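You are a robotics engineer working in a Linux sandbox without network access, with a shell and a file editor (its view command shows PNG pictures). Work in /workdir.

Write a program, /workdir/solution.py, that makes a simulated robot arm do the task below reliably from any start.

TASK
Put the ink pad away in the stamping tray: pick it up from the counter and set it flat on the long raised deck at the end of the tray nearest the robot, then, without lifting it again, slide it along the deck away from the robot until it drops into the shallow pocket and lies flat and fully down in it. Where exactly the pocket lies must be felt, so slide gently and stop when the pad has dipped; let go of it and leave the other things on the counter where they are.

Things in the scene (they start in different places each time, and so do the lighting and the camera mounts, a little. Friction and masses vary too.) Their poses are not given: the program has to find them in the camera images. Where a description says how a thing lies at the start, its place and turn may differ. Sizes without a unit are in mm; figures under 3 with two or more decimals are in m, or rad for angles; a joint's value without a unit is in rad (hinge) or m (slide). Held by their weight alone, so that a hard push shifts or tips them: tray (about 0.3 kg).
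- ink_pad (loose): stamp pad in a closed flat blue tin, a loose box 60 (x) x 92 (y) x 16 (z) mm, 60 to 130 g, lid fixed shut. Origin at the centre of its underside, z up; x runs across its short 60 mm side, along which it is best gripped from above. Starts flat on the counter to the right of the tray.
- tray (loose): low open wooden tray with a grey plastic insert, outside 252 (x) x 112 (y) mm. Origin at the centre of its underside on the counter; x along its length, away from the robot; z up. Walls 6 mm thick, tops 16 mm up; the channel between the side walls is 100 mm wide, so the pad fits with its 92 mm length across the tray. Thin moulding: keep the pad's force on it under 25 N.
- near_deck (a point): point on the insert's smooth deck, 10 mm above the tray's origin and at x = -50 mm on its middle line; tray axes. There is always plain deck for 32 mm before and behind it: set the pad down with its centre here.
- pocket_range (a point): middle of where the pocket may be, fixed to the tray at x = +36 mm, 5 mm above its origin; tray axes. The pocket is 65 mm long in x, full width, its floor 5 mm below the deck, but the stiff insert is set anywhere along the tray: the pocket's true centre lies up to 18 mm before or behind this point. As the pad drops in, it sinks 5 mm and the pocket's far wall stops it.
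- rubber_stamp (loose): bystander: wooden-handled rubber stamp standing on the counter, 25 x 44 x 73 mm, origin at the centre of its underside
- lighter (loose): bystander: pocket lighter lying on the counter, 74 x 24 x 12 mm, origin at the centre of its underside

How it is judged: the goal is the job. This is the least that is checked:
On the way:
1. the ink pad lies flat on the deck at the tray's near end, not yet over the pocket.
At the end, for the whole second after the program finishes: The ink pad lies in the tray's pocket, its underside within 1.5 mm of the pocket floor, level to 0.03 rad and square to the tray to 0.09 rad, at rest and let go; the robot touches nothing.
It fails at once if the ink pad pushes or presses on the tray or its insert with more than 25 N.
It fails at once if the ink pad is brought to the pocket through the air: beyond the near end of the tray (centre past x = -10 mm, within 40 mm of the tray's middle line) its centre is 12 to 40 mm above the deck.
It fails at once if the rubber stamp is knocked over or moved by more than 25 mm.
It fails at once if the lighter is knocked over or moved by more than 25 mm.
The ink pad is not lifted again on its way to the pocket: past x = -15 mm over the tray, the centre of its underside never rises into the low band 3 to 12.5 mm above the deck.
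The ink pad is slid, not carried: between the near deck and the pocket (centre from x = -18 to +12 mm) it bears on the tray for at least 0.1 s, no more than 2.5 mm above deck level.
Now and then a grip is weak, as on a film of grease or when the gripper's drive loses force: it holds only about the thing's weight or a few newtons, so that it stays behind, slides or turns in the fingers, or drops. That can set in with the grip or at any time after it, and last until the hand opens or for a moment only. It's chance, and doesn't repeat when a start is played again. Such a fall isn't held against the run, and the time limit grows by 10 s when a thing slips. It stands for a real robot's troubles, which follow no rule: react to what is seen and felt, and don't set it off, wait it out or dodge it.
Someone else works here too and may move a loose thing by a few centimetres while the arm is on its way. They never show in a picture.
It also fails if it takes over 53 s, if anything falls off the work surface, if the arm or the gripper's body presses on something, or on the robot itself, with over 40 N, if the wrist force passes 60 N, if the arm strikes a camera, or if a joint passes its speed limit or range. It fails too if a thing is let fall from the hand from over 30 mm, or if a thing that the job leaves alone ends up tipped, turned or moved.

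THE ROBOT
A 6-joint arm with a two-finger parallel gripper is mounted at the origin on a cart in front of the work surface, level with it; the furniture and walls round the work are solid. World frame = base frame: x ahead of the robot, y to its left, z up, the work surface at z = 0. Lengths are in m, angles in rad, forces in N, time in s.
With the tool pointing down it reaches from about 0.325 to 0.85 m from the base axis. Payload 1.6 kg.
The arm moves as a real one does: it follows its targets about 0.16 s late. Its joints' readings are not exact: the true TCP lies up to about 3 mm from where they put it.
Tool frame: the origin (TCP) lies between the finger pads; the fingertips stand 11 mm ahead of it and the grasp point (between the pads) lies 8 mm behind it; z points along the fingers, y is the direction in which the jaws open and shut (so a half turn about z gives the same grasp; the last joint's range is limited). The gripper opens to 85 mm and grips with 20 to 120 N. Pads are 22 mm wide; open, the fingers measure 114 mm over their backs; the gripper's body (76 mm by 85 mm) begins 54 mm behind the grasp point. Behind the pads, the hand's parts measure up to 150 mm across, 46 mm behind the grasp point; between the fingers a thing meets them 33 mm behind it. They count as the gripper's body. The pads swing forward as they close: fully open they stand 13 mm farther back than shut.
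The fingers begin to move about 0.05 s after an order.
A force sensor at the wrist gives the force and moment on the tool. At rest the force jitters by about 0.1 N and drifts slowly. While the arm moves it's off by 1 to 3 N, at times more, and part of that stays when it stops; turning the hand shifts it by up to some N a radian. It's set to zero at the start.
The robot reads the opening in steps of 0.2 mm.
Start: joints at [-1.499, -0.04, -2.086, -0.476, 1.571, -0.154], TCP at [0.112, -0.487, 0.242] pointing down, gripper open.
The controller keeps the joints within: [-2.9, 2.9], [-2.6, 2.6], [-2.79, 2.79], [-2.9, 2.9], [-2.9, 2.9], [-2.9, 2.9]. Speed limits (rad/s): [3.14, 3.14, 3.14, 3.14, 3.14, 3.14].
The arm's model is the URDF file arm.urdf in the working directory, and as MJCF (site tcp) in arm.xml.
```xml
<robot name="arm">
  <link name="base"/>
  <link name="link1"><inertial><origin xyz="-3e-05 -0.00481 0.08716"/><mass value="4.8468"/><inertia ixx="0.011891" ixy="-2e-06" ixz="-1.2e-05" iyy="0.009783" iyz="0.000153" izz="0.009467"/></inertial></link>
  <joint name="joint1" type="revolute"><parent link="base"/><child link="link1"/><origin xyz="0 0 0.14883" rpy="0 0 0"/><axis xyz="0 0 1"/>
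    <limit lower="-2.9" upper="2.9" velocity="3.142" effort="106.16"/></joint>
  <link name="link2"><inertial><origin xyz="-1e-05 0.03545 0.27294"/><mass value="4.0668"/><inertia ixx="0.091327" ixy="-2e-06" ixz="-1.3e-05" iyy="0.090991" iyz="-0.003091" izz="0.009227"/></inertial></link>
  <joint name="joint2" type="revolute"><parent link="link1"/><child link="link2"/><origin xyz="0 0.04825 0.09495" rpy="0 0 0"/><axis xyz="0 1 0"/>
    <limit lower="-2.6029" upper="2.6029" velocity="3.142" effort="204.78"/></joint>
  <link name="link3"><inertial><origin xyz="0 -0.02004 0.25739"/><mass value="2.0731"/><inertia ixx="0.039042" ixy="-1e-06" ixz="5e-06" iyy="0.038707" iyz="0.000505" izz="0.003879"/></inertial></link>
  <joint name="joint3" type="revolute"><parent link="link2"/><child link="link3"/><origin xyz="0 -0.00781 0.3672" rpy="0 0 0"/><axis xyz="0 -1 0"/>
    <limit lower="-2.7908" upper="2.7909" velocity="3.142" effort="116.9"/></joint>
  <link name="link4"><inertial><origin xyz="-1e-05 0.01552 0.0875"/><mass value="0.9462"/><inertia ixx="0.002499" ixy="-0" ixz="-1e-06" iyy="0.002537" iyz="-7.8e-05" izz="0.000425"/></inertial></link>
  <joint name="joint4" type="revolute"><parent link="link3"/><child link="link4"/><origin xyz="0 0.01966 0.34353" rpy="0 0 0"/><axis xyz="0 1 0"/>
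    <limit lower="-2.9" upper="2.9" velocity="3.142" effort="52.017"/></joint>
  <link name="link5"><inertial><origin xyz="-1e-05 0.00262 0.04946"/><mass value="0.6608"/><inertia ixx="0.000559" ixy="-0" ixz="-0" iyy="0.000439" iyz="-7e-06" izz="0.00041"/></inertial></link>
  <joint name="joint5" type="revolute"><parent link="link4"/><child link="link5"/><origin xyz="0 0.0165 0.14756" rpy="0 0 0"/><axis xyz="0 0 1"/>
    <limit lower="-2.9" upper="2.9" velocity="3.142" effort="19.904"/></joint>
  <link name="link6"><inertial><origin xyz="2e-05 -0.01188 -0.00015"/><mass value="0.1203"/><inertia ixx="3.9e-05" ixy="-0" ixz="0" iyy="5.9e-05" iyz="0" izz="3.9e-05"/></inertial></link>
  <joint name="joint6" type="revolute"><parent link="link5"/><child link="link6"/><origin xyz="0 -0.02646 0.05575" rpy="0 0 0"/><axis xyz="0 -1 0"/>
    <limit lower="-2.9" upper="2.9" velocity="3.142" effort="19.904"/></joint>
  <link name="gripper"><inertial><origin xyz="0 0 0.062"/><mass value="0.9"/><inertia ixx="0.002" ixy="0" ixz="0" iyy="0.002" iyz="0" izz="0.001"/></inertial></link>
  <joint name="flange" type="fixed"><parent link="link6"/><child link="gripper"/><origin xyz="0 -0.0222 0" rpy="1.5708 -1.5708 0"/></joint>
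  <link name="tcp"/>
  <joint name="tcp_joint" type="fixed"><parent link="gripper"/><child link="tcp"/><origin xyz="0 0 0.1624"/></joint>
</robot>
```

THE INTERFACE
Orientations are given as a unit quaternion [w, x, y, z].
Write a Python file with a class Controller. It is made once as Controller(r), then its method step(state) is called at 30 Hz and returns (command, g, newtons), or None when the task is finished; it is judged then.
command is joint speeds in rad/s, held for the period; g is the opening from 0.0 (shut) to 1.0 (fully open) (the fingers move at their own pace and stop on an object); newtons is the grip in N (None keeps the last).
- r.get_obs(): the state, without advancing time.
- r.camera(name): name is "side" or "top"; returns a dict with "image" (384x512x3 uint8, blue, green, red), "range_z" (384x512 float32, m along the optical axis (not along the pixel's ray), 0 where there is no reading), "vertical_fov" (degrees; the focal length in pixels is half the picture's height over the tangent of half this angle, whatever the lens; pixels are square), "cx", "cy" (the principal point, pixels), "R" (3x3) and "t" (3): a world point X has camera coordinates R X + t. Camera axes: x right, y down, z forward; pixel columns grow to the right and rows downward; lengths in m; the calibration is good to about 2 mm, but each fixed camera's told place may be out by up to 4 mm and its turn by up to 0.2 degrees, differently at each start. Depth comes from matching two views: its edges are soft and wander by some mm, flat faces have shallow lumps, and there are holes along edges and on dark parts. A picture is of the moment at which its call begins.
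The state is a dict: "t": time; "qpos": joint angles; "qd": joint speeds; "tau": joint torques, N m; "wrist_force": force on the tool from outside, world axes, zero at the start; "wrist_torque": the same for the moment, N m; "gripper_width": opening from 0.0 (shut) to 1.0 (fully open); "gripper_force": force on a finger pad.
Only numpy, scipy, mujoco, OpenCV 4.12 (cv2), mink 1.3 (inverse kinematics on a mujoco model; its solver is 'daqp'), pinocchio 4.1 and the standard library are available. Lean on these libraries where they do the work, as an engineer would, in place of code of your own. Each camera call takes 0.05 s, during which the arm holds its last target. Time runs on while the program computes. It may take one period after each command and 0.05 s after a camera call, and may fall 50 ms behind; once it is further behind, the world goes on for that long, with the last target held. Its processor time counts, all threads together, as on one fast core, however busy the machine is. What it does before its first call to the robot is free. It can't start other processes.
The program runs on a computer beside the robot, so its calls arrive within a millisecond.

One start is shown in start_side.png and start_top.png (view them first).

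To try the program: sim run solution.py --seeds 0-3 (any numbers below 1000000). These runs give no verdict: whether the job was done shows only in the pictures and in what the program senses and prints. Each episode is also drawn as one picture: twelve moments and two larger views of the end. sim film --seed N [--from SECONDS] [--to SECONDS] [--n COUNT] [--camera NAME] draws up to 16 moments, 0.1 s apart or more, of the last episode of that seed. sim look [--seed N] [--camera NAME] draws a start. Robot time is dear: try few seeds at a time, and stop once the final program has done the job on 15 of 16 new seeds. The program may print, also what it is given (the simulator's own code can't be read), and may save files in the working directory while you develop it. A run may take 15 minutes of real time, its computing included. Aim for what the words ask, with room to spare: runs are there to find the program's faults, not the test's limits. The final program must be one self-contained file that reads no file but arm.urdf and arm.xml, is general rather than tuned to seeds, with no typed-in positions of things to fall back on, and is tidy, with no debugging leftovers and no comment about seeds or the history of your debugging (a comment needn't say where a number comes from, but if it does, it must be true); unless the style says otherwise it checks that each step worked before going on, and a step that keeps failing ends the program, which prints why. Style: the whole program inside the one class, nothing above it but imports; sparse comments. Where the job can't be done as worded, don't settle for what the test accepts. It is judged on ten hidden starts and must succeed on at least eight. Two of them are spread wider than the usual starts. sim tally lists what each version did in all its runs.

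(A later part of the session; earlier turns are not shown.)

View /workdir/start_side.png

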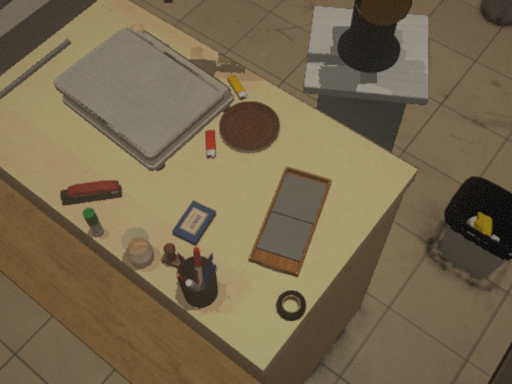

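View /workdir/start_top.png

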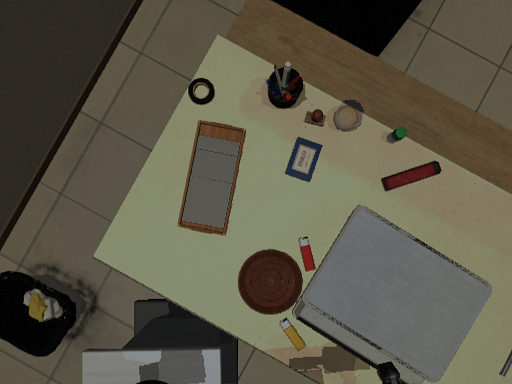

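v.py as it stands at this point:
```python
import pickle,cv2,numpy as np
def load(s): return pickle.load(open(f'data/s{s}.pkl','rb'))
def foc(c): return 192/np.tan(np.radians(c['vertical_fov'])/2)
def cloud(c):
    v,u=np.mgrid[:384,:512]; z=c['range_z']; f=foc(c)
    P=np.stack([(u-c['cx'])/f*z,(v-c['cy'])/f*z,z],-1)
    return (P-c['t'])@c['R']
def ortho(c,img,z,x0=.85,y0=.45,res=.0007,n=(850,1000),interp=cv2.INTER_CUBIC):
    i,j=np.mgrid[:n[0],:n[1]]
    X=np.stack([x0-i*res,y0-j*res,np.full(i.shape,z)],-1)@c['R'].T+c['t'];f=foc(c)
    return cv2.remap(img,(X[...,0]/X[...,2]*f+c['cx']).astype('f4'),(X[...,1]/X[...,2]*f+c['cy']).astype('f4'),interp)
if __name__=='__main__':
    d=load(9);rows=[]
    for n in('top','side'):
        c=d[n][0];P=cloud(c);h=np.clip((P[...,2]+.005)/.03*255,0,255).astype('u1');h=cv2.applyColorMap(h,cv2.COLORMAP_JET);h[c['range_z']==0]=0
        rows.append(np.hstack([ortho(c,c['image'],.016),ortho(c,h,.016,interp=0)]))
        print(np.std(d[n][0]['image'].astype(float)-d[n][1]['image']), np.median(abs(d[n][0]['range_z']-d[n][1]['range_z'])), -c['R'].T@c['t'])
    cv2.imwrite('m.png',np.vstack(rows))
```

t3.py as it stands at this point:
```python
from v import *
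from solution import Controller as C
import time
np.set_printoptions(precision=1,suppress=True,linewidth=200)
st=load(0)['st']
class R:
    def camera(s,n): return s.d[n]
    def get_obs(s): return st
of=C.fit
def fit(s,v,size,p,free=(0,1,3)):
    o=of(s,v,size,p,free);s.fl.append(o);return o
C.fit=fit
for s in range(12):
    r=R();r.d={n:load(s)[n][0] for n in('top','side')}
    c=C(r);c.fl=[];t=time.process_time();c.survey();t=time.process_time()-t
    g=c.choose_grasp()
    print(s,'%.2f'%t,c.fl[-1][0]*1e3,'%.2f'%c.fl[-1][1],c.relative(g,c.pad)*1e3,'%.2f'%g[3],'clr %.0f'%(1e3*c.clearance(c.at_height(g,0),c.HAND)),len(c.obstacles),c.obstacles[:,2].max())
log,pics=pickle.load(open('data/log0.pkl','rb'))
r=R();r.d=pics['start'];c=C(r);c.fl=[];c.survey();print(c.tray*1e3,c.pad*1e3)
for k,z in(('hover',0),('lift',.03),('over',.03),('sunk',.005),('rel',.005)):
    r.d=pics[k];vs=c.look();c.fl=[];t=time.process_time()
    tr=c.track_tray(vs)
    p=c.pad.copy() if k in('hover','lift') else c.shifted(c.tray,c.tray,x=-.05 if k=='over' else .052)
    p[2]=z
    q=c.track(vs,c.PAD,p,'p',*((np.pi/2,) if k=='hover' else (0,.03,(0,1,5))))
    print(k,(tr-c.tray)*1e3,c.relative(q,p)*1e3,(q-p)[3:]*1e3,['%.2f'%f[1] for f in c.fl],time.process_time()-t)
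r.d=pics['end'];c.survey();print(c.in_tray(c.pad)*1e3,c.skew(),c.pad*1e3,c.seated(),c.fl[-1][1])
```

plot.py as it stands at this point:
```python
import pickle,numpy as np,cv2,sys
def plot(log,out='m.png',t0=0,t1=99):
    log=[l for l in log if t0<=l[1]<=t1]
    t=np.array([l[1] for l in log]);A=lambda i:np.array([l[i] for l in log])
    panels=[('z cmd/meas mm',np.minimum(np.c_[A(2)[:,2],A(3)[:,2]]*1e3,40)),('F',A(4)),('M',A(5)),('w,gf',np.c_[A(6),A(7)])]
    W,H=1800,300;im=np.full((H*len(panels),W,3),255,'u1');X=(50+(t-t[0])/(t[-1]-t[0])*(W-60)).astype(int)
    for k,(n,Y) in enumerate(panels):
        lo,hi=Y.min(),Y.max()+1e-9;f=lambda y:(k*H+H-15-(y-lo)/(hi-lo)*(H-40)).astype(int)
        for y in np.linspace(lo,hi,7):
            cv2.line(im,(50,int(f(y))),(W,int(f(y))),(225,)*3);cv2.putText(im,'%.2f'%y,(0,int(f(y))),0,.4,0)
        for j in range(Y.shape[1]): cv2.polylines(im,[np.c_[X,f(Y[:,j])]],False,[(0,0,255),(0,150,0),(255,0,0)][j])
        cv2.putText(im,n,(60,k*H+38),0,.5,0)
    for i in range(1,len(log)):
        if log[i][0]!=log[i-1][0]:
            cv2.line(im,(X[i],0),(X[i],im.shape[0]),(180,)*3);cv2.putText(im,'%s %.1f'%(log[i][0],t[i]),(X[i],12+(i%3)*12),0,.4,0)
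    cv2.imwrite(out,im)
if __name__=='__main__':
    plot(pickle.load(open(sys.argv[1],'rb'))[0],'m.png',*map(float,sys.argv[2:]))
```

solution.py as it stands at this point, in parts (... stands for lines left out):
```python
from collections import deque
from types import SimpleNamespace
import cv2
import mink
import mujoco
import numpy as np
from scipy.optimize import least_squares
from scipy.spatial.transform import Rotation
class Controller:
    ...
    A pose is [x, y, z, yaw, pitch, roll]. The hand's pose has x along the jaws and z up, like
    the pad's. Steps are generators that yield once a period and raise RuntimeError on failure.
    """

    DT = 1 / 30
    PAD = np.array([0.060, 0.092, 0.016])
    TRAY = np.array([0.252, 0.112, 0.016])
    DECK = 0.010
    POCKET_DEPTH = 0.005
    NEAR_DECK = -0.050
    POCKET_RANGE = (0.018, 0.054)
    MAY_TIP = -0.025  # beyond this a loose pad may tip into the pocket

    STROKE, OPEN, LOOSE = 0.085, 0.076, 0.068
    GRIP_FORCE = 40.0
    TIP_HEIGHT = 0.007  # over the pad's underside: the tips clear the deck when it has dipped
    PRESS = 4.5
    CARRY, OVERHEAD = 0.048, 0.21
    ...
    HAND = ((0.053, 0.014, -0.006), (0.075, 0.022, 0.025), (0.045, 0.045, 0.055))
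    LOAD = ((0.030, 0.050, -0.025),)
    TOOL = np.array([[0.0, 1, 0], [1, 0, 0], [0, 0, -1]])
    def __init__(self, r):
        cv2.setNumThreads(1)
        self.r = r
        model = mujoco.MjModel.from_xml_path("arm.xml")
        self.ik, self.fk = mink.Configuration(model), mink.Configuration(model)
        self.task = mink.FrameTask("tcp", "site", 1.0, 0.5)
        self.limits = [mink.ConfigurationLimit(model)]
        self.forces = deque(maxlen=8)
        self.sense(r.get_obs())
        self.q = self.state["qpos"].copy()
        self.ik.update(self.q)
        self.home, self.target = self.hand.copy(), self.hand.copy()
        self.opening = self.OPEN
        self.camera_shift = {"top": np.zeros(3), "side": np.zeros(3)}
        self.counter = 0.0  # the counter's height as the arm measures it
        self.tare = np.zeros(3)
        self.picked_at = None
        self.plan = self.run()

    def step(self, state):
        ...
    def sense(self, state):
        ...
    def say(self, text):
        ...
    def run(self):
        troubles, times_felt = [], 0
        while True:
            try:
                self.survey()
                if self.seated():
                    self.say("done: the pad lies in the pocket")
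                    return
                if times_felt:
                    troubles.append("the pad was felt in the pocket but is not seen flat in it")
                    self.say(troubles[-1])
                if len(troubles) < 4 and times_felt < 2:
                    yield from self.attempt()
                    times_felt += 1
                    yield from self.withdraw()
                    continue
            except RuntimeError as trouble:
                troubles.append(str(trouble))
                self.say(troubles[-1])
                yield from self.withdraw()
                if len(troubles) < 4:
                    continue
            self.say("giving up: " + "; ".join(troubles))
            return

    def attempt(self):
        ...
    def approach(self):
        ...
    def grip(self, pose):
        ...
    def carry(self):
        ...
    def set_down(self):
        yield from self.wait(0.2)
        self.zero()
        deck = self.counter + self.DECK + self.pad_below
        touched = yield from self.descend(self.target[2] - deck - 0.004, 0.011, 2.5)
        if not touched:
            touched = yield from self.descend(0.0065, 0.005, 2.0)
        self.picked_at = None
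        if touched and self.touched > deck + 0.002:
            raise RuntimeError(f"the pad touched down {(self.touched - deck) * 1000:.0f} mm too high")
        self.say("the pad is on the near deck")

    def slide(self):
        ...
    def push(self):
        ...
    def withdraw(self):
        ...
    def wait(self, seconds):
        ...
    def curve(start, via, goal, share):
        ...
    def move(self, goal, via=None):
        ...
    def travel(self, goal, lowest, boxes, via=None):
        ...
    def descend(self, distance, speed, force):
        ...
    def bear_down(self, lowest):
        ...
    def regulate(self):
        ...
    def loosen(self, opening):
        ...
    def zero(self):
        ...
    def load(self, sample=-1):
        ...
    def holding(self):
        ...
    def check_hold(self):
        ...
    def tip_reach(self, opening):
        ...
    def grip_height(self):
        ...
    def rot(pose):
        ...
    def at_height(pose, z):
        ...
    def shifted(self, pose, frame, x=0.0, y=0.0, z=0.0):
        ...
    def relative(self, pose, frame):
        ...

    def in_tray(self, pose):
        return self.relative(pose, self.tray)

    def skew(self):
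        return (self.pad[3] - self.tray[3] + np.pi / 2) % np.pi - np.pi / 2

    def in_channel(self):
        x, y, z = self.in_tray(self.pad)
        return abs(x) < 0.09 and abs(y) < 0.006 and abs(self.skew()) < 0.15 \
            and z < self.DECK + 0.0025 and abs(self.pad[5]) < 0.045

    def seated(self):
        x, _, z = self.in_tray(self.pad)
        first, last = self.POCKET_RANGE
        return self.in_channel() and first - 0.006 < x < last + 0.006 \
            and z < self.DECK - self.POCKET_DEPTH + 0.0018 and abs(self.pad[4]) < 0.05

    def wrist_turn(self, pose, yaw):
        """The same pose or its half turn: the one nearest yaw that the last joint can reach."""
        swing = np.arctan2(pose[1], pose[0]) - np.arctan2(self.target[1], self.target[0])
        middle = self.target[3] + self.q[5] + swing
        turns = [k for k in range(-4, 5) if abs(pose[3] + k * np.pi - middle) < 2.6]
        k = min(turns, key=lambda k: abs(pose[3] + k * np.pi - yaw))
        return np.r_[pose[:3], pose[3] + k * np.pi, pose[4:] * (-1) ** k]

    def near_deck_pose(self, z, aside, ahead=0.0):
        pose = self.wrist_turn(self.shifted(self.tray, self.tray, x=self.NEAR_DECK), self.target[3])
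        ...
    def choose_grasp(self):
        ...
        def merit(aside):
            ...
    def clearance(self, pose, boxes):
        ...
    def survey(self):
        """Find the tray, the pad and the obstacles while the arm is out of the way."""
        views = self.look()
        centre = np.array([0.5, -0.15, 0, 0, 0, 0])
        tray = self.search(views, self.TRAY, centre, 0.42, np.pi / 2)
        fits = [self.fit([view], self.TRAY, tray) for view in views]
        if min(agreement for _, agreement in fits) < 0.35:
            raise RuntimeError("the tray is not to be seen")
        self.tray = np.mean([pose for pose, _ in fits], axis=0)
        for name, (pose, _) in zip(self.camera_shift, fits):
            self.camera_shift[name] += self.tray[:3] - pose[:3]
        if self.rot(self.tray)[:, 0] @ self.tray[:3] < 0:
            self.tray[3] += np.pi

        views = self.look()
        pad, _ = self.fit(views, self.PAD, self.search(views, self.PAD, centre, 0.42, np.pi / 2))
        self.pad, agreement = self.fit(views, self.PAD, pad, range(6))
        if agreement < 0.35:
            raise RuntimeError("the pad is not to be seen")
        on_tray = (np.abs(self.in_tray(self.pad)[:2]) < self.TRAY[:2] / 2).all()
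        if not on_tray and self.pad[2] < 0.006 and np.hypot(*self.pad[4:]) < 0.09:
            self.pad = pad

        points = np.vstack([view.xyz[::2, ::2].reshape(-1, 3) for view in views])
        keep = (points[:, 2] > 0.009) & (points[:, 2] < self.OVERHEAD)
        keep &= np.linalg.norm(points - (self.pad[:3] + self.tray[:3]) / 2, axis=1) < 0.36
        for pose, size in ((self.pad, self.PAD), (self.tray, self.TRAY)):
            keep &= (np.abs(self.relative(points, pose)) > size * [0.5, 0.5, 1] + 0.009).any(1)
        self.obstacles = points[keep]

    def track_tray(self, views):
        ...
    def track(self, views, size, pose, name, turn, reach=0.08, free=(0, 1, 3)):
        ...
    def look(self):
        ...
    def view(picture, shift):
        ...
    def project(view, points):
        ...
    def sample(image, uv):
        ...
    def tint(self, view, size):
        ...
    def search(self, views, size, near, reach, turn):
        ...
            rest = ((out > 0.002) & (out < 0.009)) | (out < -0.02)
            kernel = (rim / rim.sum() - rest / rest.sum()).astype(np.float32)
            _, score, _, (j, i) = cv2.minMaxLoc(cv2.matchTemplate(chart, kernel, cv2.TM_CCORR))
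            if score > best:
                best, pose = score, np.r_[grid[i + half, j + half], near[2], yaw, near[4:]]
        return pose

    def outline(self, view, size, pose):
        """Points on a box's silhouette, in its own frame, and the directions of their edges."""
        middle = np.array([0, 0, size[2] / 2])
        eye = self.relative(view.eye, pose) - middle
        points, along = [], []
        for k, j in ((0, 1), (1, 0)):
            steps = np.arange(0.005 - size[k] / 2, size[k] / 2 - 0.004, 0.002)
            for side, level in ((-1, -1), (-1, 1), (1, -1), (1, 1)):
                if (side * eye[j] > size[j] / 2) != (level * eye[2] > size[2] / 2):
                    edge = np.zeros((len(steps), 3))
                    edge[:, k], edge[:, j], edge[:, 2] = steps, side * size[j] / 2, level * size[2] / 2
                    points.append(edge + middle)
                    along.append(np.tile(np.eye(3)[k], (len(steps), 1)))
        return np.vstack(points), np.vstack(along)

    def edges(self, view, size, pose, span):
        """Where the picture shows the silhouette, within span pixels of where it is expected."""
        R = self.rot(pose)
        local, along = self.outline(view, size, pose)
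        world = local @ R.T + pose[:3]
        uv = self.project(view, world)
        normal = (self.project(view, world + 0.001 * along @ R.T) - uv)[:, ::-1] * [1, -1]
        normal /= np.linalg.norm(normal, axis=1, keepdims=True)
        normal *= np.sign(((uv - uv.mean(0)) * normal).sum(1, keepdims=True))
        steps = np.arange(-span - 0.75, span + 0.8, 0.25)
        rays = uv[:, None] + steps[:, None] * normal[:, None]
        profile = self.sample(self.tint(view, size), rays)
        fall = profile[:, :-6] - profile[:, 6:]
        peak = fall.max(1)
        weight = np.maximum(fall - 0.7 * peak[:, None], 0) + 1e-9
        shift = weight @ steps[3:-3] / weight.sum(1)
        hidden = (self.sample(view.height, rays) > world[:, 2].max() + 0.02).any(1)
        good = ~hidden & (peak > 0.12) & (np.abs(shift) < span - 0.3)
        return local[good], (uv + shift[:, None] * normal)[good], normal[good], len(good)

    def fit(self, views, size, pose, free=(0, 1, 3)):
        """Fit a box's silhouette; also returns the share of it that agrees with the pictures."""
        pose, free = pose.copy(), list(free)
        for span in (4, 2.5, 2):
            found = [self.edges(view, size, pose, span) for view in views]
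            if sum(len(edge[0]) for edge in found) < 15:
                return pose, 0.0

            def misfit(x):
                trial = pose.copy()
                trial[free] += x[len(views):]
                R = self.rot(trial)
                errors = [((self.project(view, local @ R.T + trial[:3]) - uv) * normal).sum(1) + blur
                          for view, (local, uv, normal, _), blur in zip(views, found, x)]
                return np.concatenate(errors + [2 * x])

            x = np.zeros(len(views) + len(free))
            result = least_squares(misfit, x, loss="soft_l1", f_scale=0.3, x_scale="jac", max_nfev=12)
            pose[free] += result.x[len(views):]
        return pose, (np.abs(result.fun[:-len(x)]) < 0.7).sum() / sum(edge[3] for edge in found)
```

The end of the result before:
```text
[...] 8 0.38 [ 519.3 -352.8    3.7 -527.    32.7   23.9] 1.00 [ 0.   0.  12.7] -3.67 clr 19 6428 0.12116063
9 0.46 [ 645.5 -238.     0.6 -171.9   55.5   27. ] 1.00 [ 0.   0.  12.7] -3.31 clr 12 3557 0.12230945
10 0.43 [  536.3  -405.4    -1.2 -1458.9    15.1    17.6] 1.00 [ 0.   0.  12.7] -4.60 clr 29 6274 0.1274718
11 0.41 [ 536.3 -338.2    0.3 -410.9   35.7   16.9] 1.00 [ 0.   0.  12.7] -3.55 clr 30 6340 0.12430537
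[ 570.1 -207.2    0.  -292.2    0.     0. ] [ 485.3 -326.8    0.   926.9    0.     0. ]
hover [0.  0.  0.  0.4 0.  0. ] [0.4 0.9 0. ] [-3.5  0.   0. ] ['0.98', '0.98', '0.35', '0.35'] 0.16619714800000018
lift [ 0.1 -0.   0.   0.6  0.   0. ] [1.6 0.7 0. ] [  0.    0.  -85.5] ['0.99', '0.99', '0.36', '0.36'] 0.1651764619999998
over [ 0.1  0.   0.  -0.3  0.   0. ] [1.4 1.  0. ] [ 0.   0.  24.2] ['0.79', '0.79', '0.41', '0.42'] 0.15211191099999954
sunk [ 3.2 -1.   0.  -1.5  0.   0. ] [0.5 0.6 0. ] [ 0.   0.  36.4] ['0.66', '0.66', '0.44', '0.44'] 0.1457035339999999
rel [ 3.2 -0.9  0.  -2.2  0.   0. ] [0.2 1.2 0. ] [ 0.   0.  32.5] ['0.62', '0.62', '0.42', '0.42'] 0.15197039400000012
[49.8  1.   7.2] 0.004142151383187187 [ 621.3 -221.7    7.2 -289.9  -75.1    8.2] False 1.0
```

```bash
cd /workdir; cat > t4.py <<'E'
from v import *
from solution import Controller as C
np.set_printoptions(precision=1,suppress=True,linewidth=200)
st=load(0)['st']
class R:
    def camera(s,n): return s.d[n]
    def get_obs(s): return st
acc={0:[],1:[]}
for s in range(12):
    r=R();r.d={n:load(s)[n][0] for n in('top','side')}
    c=C(r);c.survey();vs=c.look()
    for k,n in enumerate(('top','side')):
        p=c.pad.copy();p[2]=p[4]=p[5]=0;p,_=c.fit([vs[k]],c.PAD,p)
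        g=np.stack(np.mgrid[-200:201,-280:281,0:1],-1)[:,:,0]*.0002+[0,0,.016]
        acc[k].append(c.sample(r.d[n]['image'].astype('f4'),c.project(vs[k],g@c.rot(p).T+p[:3])))
for k in(0,1):
    m=np.mean(acc[k],0)[...,2]
    for prof,n in((m[:,200:360].mean(1),200),(m[160:240].mean(0),280)):
        d=np.diff(cv2.GaussianBlur(prof[None],(0,0),3)[0]);a=int(n*.35)
        print(k,(np.argmax(d[a:n])+a+.5-n)*.2,(np.argmin(d[n:-a])+.5)*.2)
cv2.imwrite('m.png',np.hstack([np.mean(acc[k],0) for k in(0,1)]+[acc[1][2]])*1.3)
E
python3 t4.py
```

View /workdir/m.png

```text
0 -20.3 19.900000000000002
0 -29.900000000000002 30.3
1 -19.900000000000002 19.900000000000002
1 -30.1 30.3
[ WARN:0@6.839] global loadsave.cpp:1063 imwrite_ Unsupported depth image for selected encoder is fallbacked to CV_8U.
```

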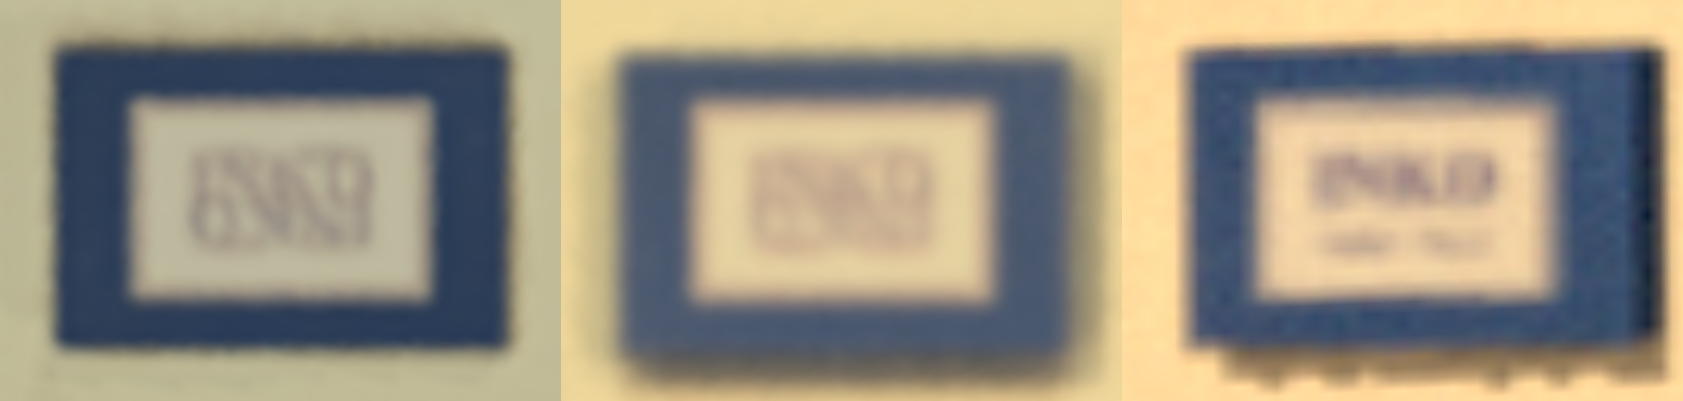

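```bash
cd /workdir; python3 - <<'E'
s=open('solution.py').read()
a=s.index("    def outline(");
s=s[:a]+'''    def outline(self, view, size, pose):
        """Rows of point, edge direction, side the tint ends on, and weight, in the thing's frame."""
        eye = self.relative(view.eye, pose)
        rows = []
        for k, j in ((0, 1), (1, 0)):
            for side in (-1, 1):
                # Where a side face shows, the outline runs along its dim lower edge.
                face_shows = side * eye[j] > size[j] / 2
                lines = [(size, 0.0, 1, 0.25) if face_shows else (size, size[2], 1, 0.6)]
                if size is self.PAD:
                    lines.append((self.LABEL, size[2], -1, 1.0))
                for extent, z, outward, weight in lines:
                    steps = np.arange(0.005 - extent[k] / 2, extent[k] / 2 - 0.004, 0.002)
                    edge = np.zeros((len(steps), 8))
                    edge[:, k], edge[:, j], edge[:, 2] = steps, side * extent[j] / 2, z
                    edge[:, 3 + k], edge[:, 6:] = 1, (outward, weight)
                    rows.append(edge)
        return np.split(np.vstack(rows), [3, 6, 7], axis=1)

    def edges(self, view, size, pose, span):
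        """Where the picture shows the outline, within span pixels of where it is expected."""
        R = self.rot(pose)
        local, along, outward, weight = self.outline(view, size, pose)
        world = local @ R.T + pose[:3]
        uv = self.project(view, world)
        normal = (self.project(view, world + 0.001 * along @ R.T) - uv)[:, ::-1] * [1, -1]
        normal /= np.linalg.norm(normal, axis=1, keepdims=True)
        normal *= outward * np.sign(((uv - uv.mean(0)) * normal).sum(1, keepdims=True))
        steps = np.arange(-span - 0.75, span + 0.8, 0.25)
        rays = uv[:, None] + steps[:, None] * normal[:, None]
        profile = self.sample(self.tint(view, size), rays)
        fall = profile[:, :-6] - profile[:, 6:]
        peak = fall.max(1)
        crest = np.maximum(fall - 0.7 * peak[:, None], 0) + 1e-9
        shift = crest @ steps[3:-3] / crest.sum(1)
        hidden = (self.sample(view.height, rays) > world[:, 2].max() + 0.02).any(1)
        good = ~hidden & (peak > 0.12) & (np.abs(shift) < span - 0.3)
        return SimpleNamespace(local=local[good], uv=(uv + shift[:, None] * normal)[good],
                               normal=normal[good], weight=weight[good, 0], sought=len(good))

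    def fit(self, views, size, pose, free=(0, 1, 3)):
        """Fit a thing's outline; also returns the share of it that agrees with the pictures."""
        pose, free = pose.copy(), list(free)
        for span in (4, 2.5, 2):
            found = [self.edges(view, size, pose, span) for view in views]
            weights = np.concatenate([edges.weight for edges in found])
            if len(weights) < 15:
                return pose, 0.0

            def misfit(x):
                trial = pose.copy()
                trial[free] += x[len(views):]
                R = self.rot(trial)
                errors = [((self.project(view, e.local @ R.T + trial[:3]) - e.uv) * e.normal).sum(1) + blur
                          for view, e, blur in zip(views, found, x)]
                return np.r_[np.concatenate(errors) * weights, 2 * x]

            x = np.zeros(len(views) + len(free))
            result = least_squares(misfit, x, loss="soft_l1", f_scale=0.2, x_scale="jac", max_nfev=12)
            pose[free] += result.x[len(views):]
        agreeing = np.abs(result.fun[:len(weights)]) < 0.8 * weights
        return pose, agreeing.sum() / sum(edges.sought for edges in found)
'''
s=s.replace("    TRAY = np","    LABEL = (0.040, 0.060)  # centred on the lid, as measured in the pictures\n    TRAY = np",1)
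open('solution.py','w').write(s)
E
OMP_NUM_THREADS=1 python3 t3.py
```

```text
0 0.48 [ 486.1 -326.5   -0.1  932.7  -40.4  -29.1] 1.00 [ 0.   0.  12.7] -2.22 clr 24 6380 0.12849617
1 0.49 [ 495.8 -359.5    2.8 -145.8  -56.1   12.1] 1.00 [ 0.   0.  12.7] -3.29 clr 30 6620 0.12651843
2 0.50 [  573.6  -294.2    -1.  -1421.8     2.     44.2] 0.95 [ 0.   0.  12.7] -4.57 clr 27 4236 0.12125027
3 0.49 [ 501.9 -319.6    2.4 1576.8  -16.1  -36.9] 1.00 [ 0.   0.  12.7] -1.57 clr 49 5523 0.12708533
4 0.51 [ 543.2 -361.6   -1.2  219.5  -31.3   10.5] 0.96 [ 0.   0.  12.7] -2.92 clr 8 5507 0.12166095
5 0.49 [ 491.  -288.4    1.3  206.9  -31.7    7.7] 0.99 [ 0.   0.  12.7] -2.93 clr 39 5098 0.12548137
6 0.43 [ 528.2 -392.9    4.5 -885.4  -42.2   34. ] 0.98 [ 0.   0.  12.7] -4.03 clr 45 6875 0.13227963
7 0.42 [ 492.7 -372.2    0.8  415.9  -38.3    0.2] 0.99 [ 0.   0.  12.7] -2.73 clr 14 7267 0.12563276
8 0.42 [ 520.1 -352.8    2.4 -526.2  -12.3   17.5] 0.90 [ 0.   0.  12.7] -3.67 clr 19 6420 0.12116063
9 0.42 [ 646.5 -237.8   -0.1 -175.3  -37.1   32. ] 0.98 [ 0.   0.  12.7] -3.31 clr 12 3551 0.12230945
10 0.40 [  536.3  -404.4    -1.2 -1458.5    67.1    23.7] 0.96 [ 0.   0.  12.7] -4.60 clr 29 6276 0.1274718
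11 0.42 [ 537.3 -338.1    0.4 -409.8  -41.    22.2] 0.98 [ 0.   0.  12.7] -3.55 clr 30 6334 0.12430537
[ 570.1 -207.2    0.  -292.     0.     0. ] [ 485.5 -326.6    0.   925.7    0.     0. ]
hover [ 0.1 -0.   0.   0.1  0.   0. ] [0.2 0.5 0. ] [0. 0. 0.] ['1.00', '1.00', '0.32', '0.32'] 0.1788411459999999
lift [ 0.1 -0.   0.   0.2  0.   0. ] [-0.3  1.   0. ] [ 0.   0.  38.3] ['1.00', '1.00', '0.28', '0.28'] 0.2024409089999999
over [ 0.2  0.   0.  -1.3  0.   0. ] [1.2 1.5 0. ] [ 0.   0.  25.5] ['0.80', '0.80', '0.31', '0.31'] 0.1880196310000004
sunk [ 3.2 -0.9  0.  -2.4  0.   0. ] [0.8 0.5 0. ] [0. 0. 9.] ['0.66', '0.66', '0.36', '0.36'] 0.18401692800000014
rel [ 3.2 -0.9  0.  -3.3  0.   0. ] [0.6 1.  0. ] [ 0.   0.  19.8] ['0.62', '0.62', '0.40', '0.40'] 0.15749729400000057
[49.4  0.7  6. ] 0.0019580828078396006 [ 620.9 -221.8    6.  -291.8    1.7   -2. ] True 0.990909090909091
```

```bash
cd /workdir; cp solution.py keep.py; for w in "0.05 0.6" "0.03 0.15"; do set -- $w; sed "s/1, 0.25) if/1, $1) if/; s/1, 0.6)\]/1, $2)]/" keep.py > solution.py;  OMP_NUM_THREADS=1 python3 t3.py | cut -c1-100; done; cp keep.py solution.py
```

```text
0 0.39 [ 486.4 -326.3    0.9  932.4  -39.6  -27.8] 1.00 [ 0.   0.  12.7] -2.22 clr 25 6380 0.1284961
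1 0.43 [ 496.3 -359.2    4.2 -146.6  -52.4   17.7] 0.97 [ 0.   0.  12.7] -3.29 clr 31 6616 0.1265184
2 0.47 [  574.   -294.1     1.  -1422.5    -4.2    40.8] 0.94 [ 0.   0.  12.7] -4.57 clr 26 4239 0.1
3 0.45 [ 502.  -319.3    3.  1576.8  -31.3  -34. ] 1.00 [ 0.   0.  12.7] -1.57 clr 49 5522 0.1270853
4 0.44 [ 543.4 -361.2    0.2  217.7  -27.4   18.4] 0.92 [ 0.   0.  12.7] -2.92 clr 9 5501 0.12166095
5 0.44 [ 491.3 -288.3    2.6  206.5  -29.8   11.1] 0.98 [ 0.   0.  12.7] -2.93 clr 39 5091 0.1254813
6 0.44 [ 528.6 -392.8    5.8 -884.8  -52.3   26.3] 0.95 [ 0.   0.  12.7] -4.03 clr 44 6874 0.1322796
7 0.38 [ 493.  -372.     2.   415.9  -35.9    0.6] 0.99 [ 0.   0.  12.7] -2.73 clr 14 7262 0.1256327
8 0.44 [ 520.3 -352.7    2.7 -526.4  -11.4   16.5] 0.88 [ 0.   0.  12.7] -3.67 clr 16 6418 0.1211606
9 0.42 [ 646.7 -237.7    0.9 -175.8  -33.3   35.3] 0.94 [ 0.   0.  12.7] -3.31 clr 12 3553 0.1223094
10 0.35 [  536.7  -403.9     0.3 -1458.5    78.4    22.4] 0.92 [ 0.   0.  12.7] -4.60 clr 29 6282 0.
11 0.44 [ 537.7 -337.9    1.6 -409.9  -44.3   20.6] 0.95 [ 0.   0.  12.7] -3.55 clr 29 6335 0.124305
[ 570.4 -207.     0.  -292.     0.     0. ] [ 485.6 -326.6    0.   926.7    0.     0. ]
hover [ 0.   0.   0.  -0.1  0.   0. ] [-0.2  0.5  0. ] [-0.  0.  0.] ['0.99', '0.99', '0.32', '0.32'
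lift [ 0.1 -0.   0.  -0.1  0.   0. ] [-0.8  1.   0. ] [ 0.  0. 51.] ['0.98', '0.98', '0.25', '0.25']
over [ 0.3  0.   0.  -1.6  0.   0. ] [1.  1.7 0. ] [ 0.   0.  46.7] ['0.78', '0.78', '0.29', '0.29']
sunk [ 3.2 -0.9  0.  -2.8  0.   0. ] [0.3 0.3 0. ] [0.  0.  2.6] ['0.65', '0.65', '0.36', '0.36'] 0.
rel [ 3.3 -0.8  0.  -3.9  0.   0. ] [0.2 0.9 0. ] [ 0.   0.  31.1] ['0.60', '0.60', '0.37', '0.37'] 
[49.3  0.6  6.9] 0.00200551453511455 [ 621.  -221.8    6.9 -291.8    3.1   -2.3] False 0.99090909090
0 0.45 [ 487.  -325.8    3.8  926.8  -30.6  -10.9] 0.97 [ 0.   0.  12.7] -2.22 clr 25 6379 0.1284961
1 0.41 [ 496.4 -359.3    5.5 -145.   -40.4    7.1] 0.96 [ 0.   0.  12.7] -3.29 clr 31 6617 0.1265184
2 0.37 [  574.1  -293.4     3.2 -1426.2    11.5    14.6] 0.94 [ 0.   0.  12.7] -4.57 clr 26 4231 0.1
3 0.43 [ 502.  -319.1    4.1 1570.3  -32.9  -15. ] 0.98 [ 0.   0.  12.7] -1.57 clr 49 5525 0.1270853
4 0.49 [ 543.9 -361.2    2.2  218.3  -17.7    7. ] 0.90 [ 0.   0.  12.7] -2.92 clr 9 5497 0.12166095
5 0.44 [ 491.6 -288.4    3.8  208.4  -20.3    4.1] 0.95 [ 0.   0.  12.7] -2.93 clr 39 5090 0.1254813
6 0.45 [ 528.2 -392.6    7.2 -884.7  -26.7   -1.7] 0.92 [-0.   0.  12.7] -4.03 clr 42 6885 0.1322796
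7 0.45 [ 493.5 -371.8    3.6  417.   -30.8   -3.5] 0.98 [ 0.   0.  12.7] -2.73 clr 15 7255 0.1256327
8 0.47 [ 520.1 -353.     3.  -524.9   -5.8    1.2] 0.88 [ 0.   0.  12.7] -3.67 clr 16 6422 0.1211606
9 0.45 [ 646.8 -237.8    2.5 -173.8  -22.2   22.6] 0.91 [ 0.   0.  12.7] -3.31 clr 12 3554 0.1223094
10 0.45 [  536.7  -403.9     2.  -1463.6    57.4     1.6] 0.88 [ 0.   0.  12.7] -4.60 clr 30 6281 0.
11 0.44 [ 537.8 -337.7    3.1 -409.6  -30.5   17.6] 0.95 [ 0.   0.  12.7] -3.55 clr 29 6332 0.124305
[ 571.  -206.8    0.  -292.1    0.     0. ] [ 485.7 -326.4    0.   926.     0.     0. ]
hover [ 0.   0.   0.  -0.1  0.   0. ] [-1.3  0.5  0. ] [7. 0. 0.] ['0.75', '0.75', '0.26', '0.26'] 0
lift [ 0.1 -0.   0.  -0.1  0.   0. ] [-2.   1.9  0. ] [ 0.   0.  77.5] ['0.75', '0.75', '0.21', '0.2
over [ 0.3  0.   0.  -1.4  0.   0. ] [-0.1  1.3  0. ] [ 0.   0.  69.6] ['0.55', '0.55', '0.27', '0.2
sunk [ 3.3 -0.9  0.  -3.   0.   0. ] [-0.8 -1.   0. ] [ 0.   0.  -8.2] ['0.42', '0.42', '0.31', '0.3
rel [ 3.4 -0.8  0.  -4.2  0.   0. ] [-0.7  0.3  0. ] [ 0.   0.  47.3] ['0.38', '0.38', '0.33', '0.33
[49.4  0.3  9.2] 0.0010930007878537928 [ 621.6 -221.8    9.2 -292.8   -5.6   -4.7] False 0.986363636
```

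```bash
cd /workdir; python3 - <<'E'
s=open('solution.py').read()
a=s.index("    def skew(");b=s.index("    def wrist_turn")
s=s[:a]+'''    def in_channel(self):
        x, y, z = self.in_tray(self.pad)
        skew = self.pad[3] - self.tray[3]
        extent = abs(y) + self.PAD[:2] @ np.abs([np.sin(skew), np.cos(skew)]) / 2
        slack = 0.004 if x > self.MAY_TIP else 0.0007
        return abs(x) < 0.09 and z < self.TRAY[2] and extent < self.CHANNEL / 2 + slack

    def seated(self, felt):
        """The pictures must be the clearer if the pocket has not been felt."""
        x, _, z = self.in_tray(self.pad)
        first, last = self.POCKET_RANGE
        height, pitch = (0.0033, 0.08) if felt else (0.0017, 0.04)
        return self.in_channel() and first - 0.006 < x < last + 0.006 \\
            and z < self.DECK - self.POCKET_DEPTH + height and abs(self.pad[4]) < pitch

'''+s[b:]
s=s.replace("self.seated():","self.seated(times_felt > 0):")
s=s.replace("    DECK = 0.010\n","    CHANNEL = 0.100\n    DECK = 0.010\n")
s=s.replace('''        if not on_tray and self.pad[2] < 0.006 and np.hypot(*self.pad[4:]) < 0.09:
''','''        flat = not on_tray and self.pad[2] < 0.0075 and np.hypot(*self.pad[4:]) < 0.12
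        if flat or self.pad_below is None:
''')
s=s.replace("        self.picked_at = None\n        self.plan","        self.pad_below = None  # the pad's underside below the TCP, once it has been gripped\n        self.picked_at = None  # set while the pad is aloft\n        self.plan")
open('solution.py','w').write(s)
E
cat > tail.py <<'E'

import pickle, sys
Base=Controller
class Controller(Base):
    def __init__(s,r):
        s.log=[];s.pics=[];super().__init__(r);s.name='%d'%(abs(r.camera('top')['t'][0])*1e6);print('LOG',s.name)
    def step(s,st):
        g=s.plan;names=[]
        while g is not None and getattr(g,'gi_frame',None): names.append(g.gi_code.co_name);g=g.gi_yieldfrom
        o=super().step(st)
        tag=[n for n in names if n not in('run','attempt','wait','move','travel')]
        s.log.append(('.'.join(tag)[:14],st['t'],s.target[:3].copy(),s.hand[:3].copy(),st['wrist_force'],st['wrist_torque'],st['gripper_width']*85,st['gripper_force']))
        if o is None or len(s.log)%60==0: pickle.dump((s.log,None),open('/workdir/data/L%s.pkl'%s.name,'wb'))
        return o
    def survey(s):
        super().survey();np.set_printoptions(precision=1,suppress=True)
        print('   survey tray',s.tray[[0,1,3]]*1e3,'pad in tray',s.in_tray(s.pad)*1e3,'skew %.3f'%((s.pad[3]-s.tray[3]+np.pi/2)%np.pi-np.pi/2),'tilt',s.pad[4:]*1e3,s.in_channel())
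    def set_down(s):
        yield from super().set_down()
        print('   counter %.1f touch err %.1f'%(s.counter*1e3,1e3*(s.touched-s.counter-s.DECK-s.pad_below)))
    def track(s,v,size,pose,name,*a):
        p=super().track(v,size,pose,name,*a)
        if size is s.PAD: print('   %.1f'%s.state['t'],name,s.relative(p,pose)*1e3,(p-pose)[3:]*1e3,'%.2f'%s.fit(v,size,p,(0,1))[1])
        return p
E
cat > go.sh <<'E'
cat solution.py tail.py $2 > dev.py
sim run dev.py --seeds $1 | tee o.txt | grep -v '^  printed'
python3 - <<'P'
import re,os
for s,n in re.findall(r'seed (\d+):.*?LOG (\d+)',open('o.txt').read(),re.S):
    if os.path.exists(f'data/L{n}.pkl'): os.rename(f'data/L{n}.pkl',f'data/run{s}.pkl')
P
E
bash go.sh 1-3
```

```text
seed 1: ran (36.29 s, 0.68 s of it while the program computed)
  peaks (forces smoothed over 0.04 s; joint_speed as a share of its limit): {'wrist_N': 15.01, 'joint_speed': 0.45}
    LOG 233801
       survey tray [ 556.9 -188.8  220.6] pad in tray [ -98.3 -153.4    0. ] skew -0.366 tilt [0. 0.] False
       3.1 the pad [-0.6 -1.   0. ] [-3.7  0.   0. ] 0.36
       9.6 the pad in the hand [-1.9 -0.1  0. ] [ 0.   0.  31.7] 0.41
       10.7 the pad in the hand [-0.6  0.3  0. ] [ 0.   0.  14.1] 0.38
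     12.7 s  the pad touched down 5 mm too high
       survey tray [ 557.3 -188.8  221.1] pad in tray [-50.4   1.1  11.8] skew -0.011 tilt [-11.   -9.5] True
       18.8 the pad [-0.  0.  0.] [2.9 0.  0. ] 0.40
     23.0 s  the pad slips in the fingers
     31.5 s  the pad dipped 4.8 mm at x = 30 mm
       survey tray [ 557.4 -188.7  220.6] pad in tray [28.9 -0.2  6.9] skew -0.017 tilt [-21.6  -0.9] True
     34.6 s  done: the pad lies in the pocket
seed 2: ran (35.69 s, 0.78 s of it while the program computed)
  peaks (forces smoothed over 0.04 s; joint_speed as a share of its limit): {'wrist_N': 12.76, 'joint_speed': 0.77}; upsets: ['ink_pad was moved 19 mm at 2.5 s']
    LOG 221068
       survey tray [ 485.   -75.5 -248.5] pad in tray [ 139.3 -190.2    0. ] skew -1.175 tilt [0. 0.] False
       3.4 the pad [10.5 14.9  0. ] [-0.9  0.   0. ] 0.39
      3.4 s  the pad has moved by 18 mm
       4.7 the pad [-0.1  0.4  0. ] [6.8 0.  0. ] 0.35
       11.7 the pad in the hand [-7.1  1.8  0. ] [   0.     0.  -116.1] 0.48
       12.7 the pad in the hand [-6.8  0.5  0. ] [  0.    0.  -94.8] 0.48
     15.0 s  the pad touched down 5 mm too high
       survey tray [ 484.9  -75.4 -248.6] pad in tray [-50.9   0.1  11.1] skew -0.005 tilt [-15.3   3.2] True
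       21.2 the pad [-0.3 -0.1  0. ] [-5.7  0.   0. ] 0.49
     30.9 s  the pad dipped 4.9 mm at x = 34 mm
       survey tray [ 485.1  -75.5 -248.4] pad in tray [39.3 -0.1  6.8] skew -0.013 tilt [-23.2  12.1] True
     34.1 s  done: the pad lies in the pocket
seed 3: ran (26.64 s, 0.76 s of it while the program computed)
  peaks (forces smoothed over 0.04 s; joint_speed as a share of its limit): {'wrist_N': 16.23, 'joint_speed': 0.62}; upsets: ['ink_pad was moved 25 mm at 1.4 s']
    LOG 228648
       survey tray [ 544.7 -159.9   20.8] pad in tray [ -47.2 -159.2    0. ] skew 1.552 tilt [0. 0.] False
       3.2 the pad [21.5 13.8  0. ] [-6.9  0.   0. ] 0.38
      3.2 s  the pad has moved by 26 mm
       4.6 the pad [-0.  -0.4  0. ] [1.8 0.  0. ] 0.40
       11.7 the pad in the hand [-0.3  4.   0. ] [  0.    0.  -11.2] 0.41
       12.8 the pad in the hand [-1.   0.5  0. ] [0.  0.  6.6] 0.41
     15.6 s  the pad is on the near deck
       counter -0.7 touch err -0.1
     21.8 s  the pad dipped 5.8 mm at x = 20 mm
       survey tray [ 544.4 -159.9   20.7] pad in tray [20.9 -0.3  6.6] skew -0.013 tilt [-13.5 -11. ] True
     25.0 s  done: the pad lies in the pocket
seed 1 drawn, picture: /workdir/pics/film_17_1.png
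seed 2 drawn, picture: /workdir/pics/film_17_2.png
seed 3 drawn, picture: /workdir/pics/film_17_3.png
3 run
```

```bash
cd /workdir; python3 plot.py data/run1.pkl 3 33; cp m.png m1.png; python3 plot.py data/run2.pkl 4 33
```

View /workdir/m1.png

View /workdir/m.png

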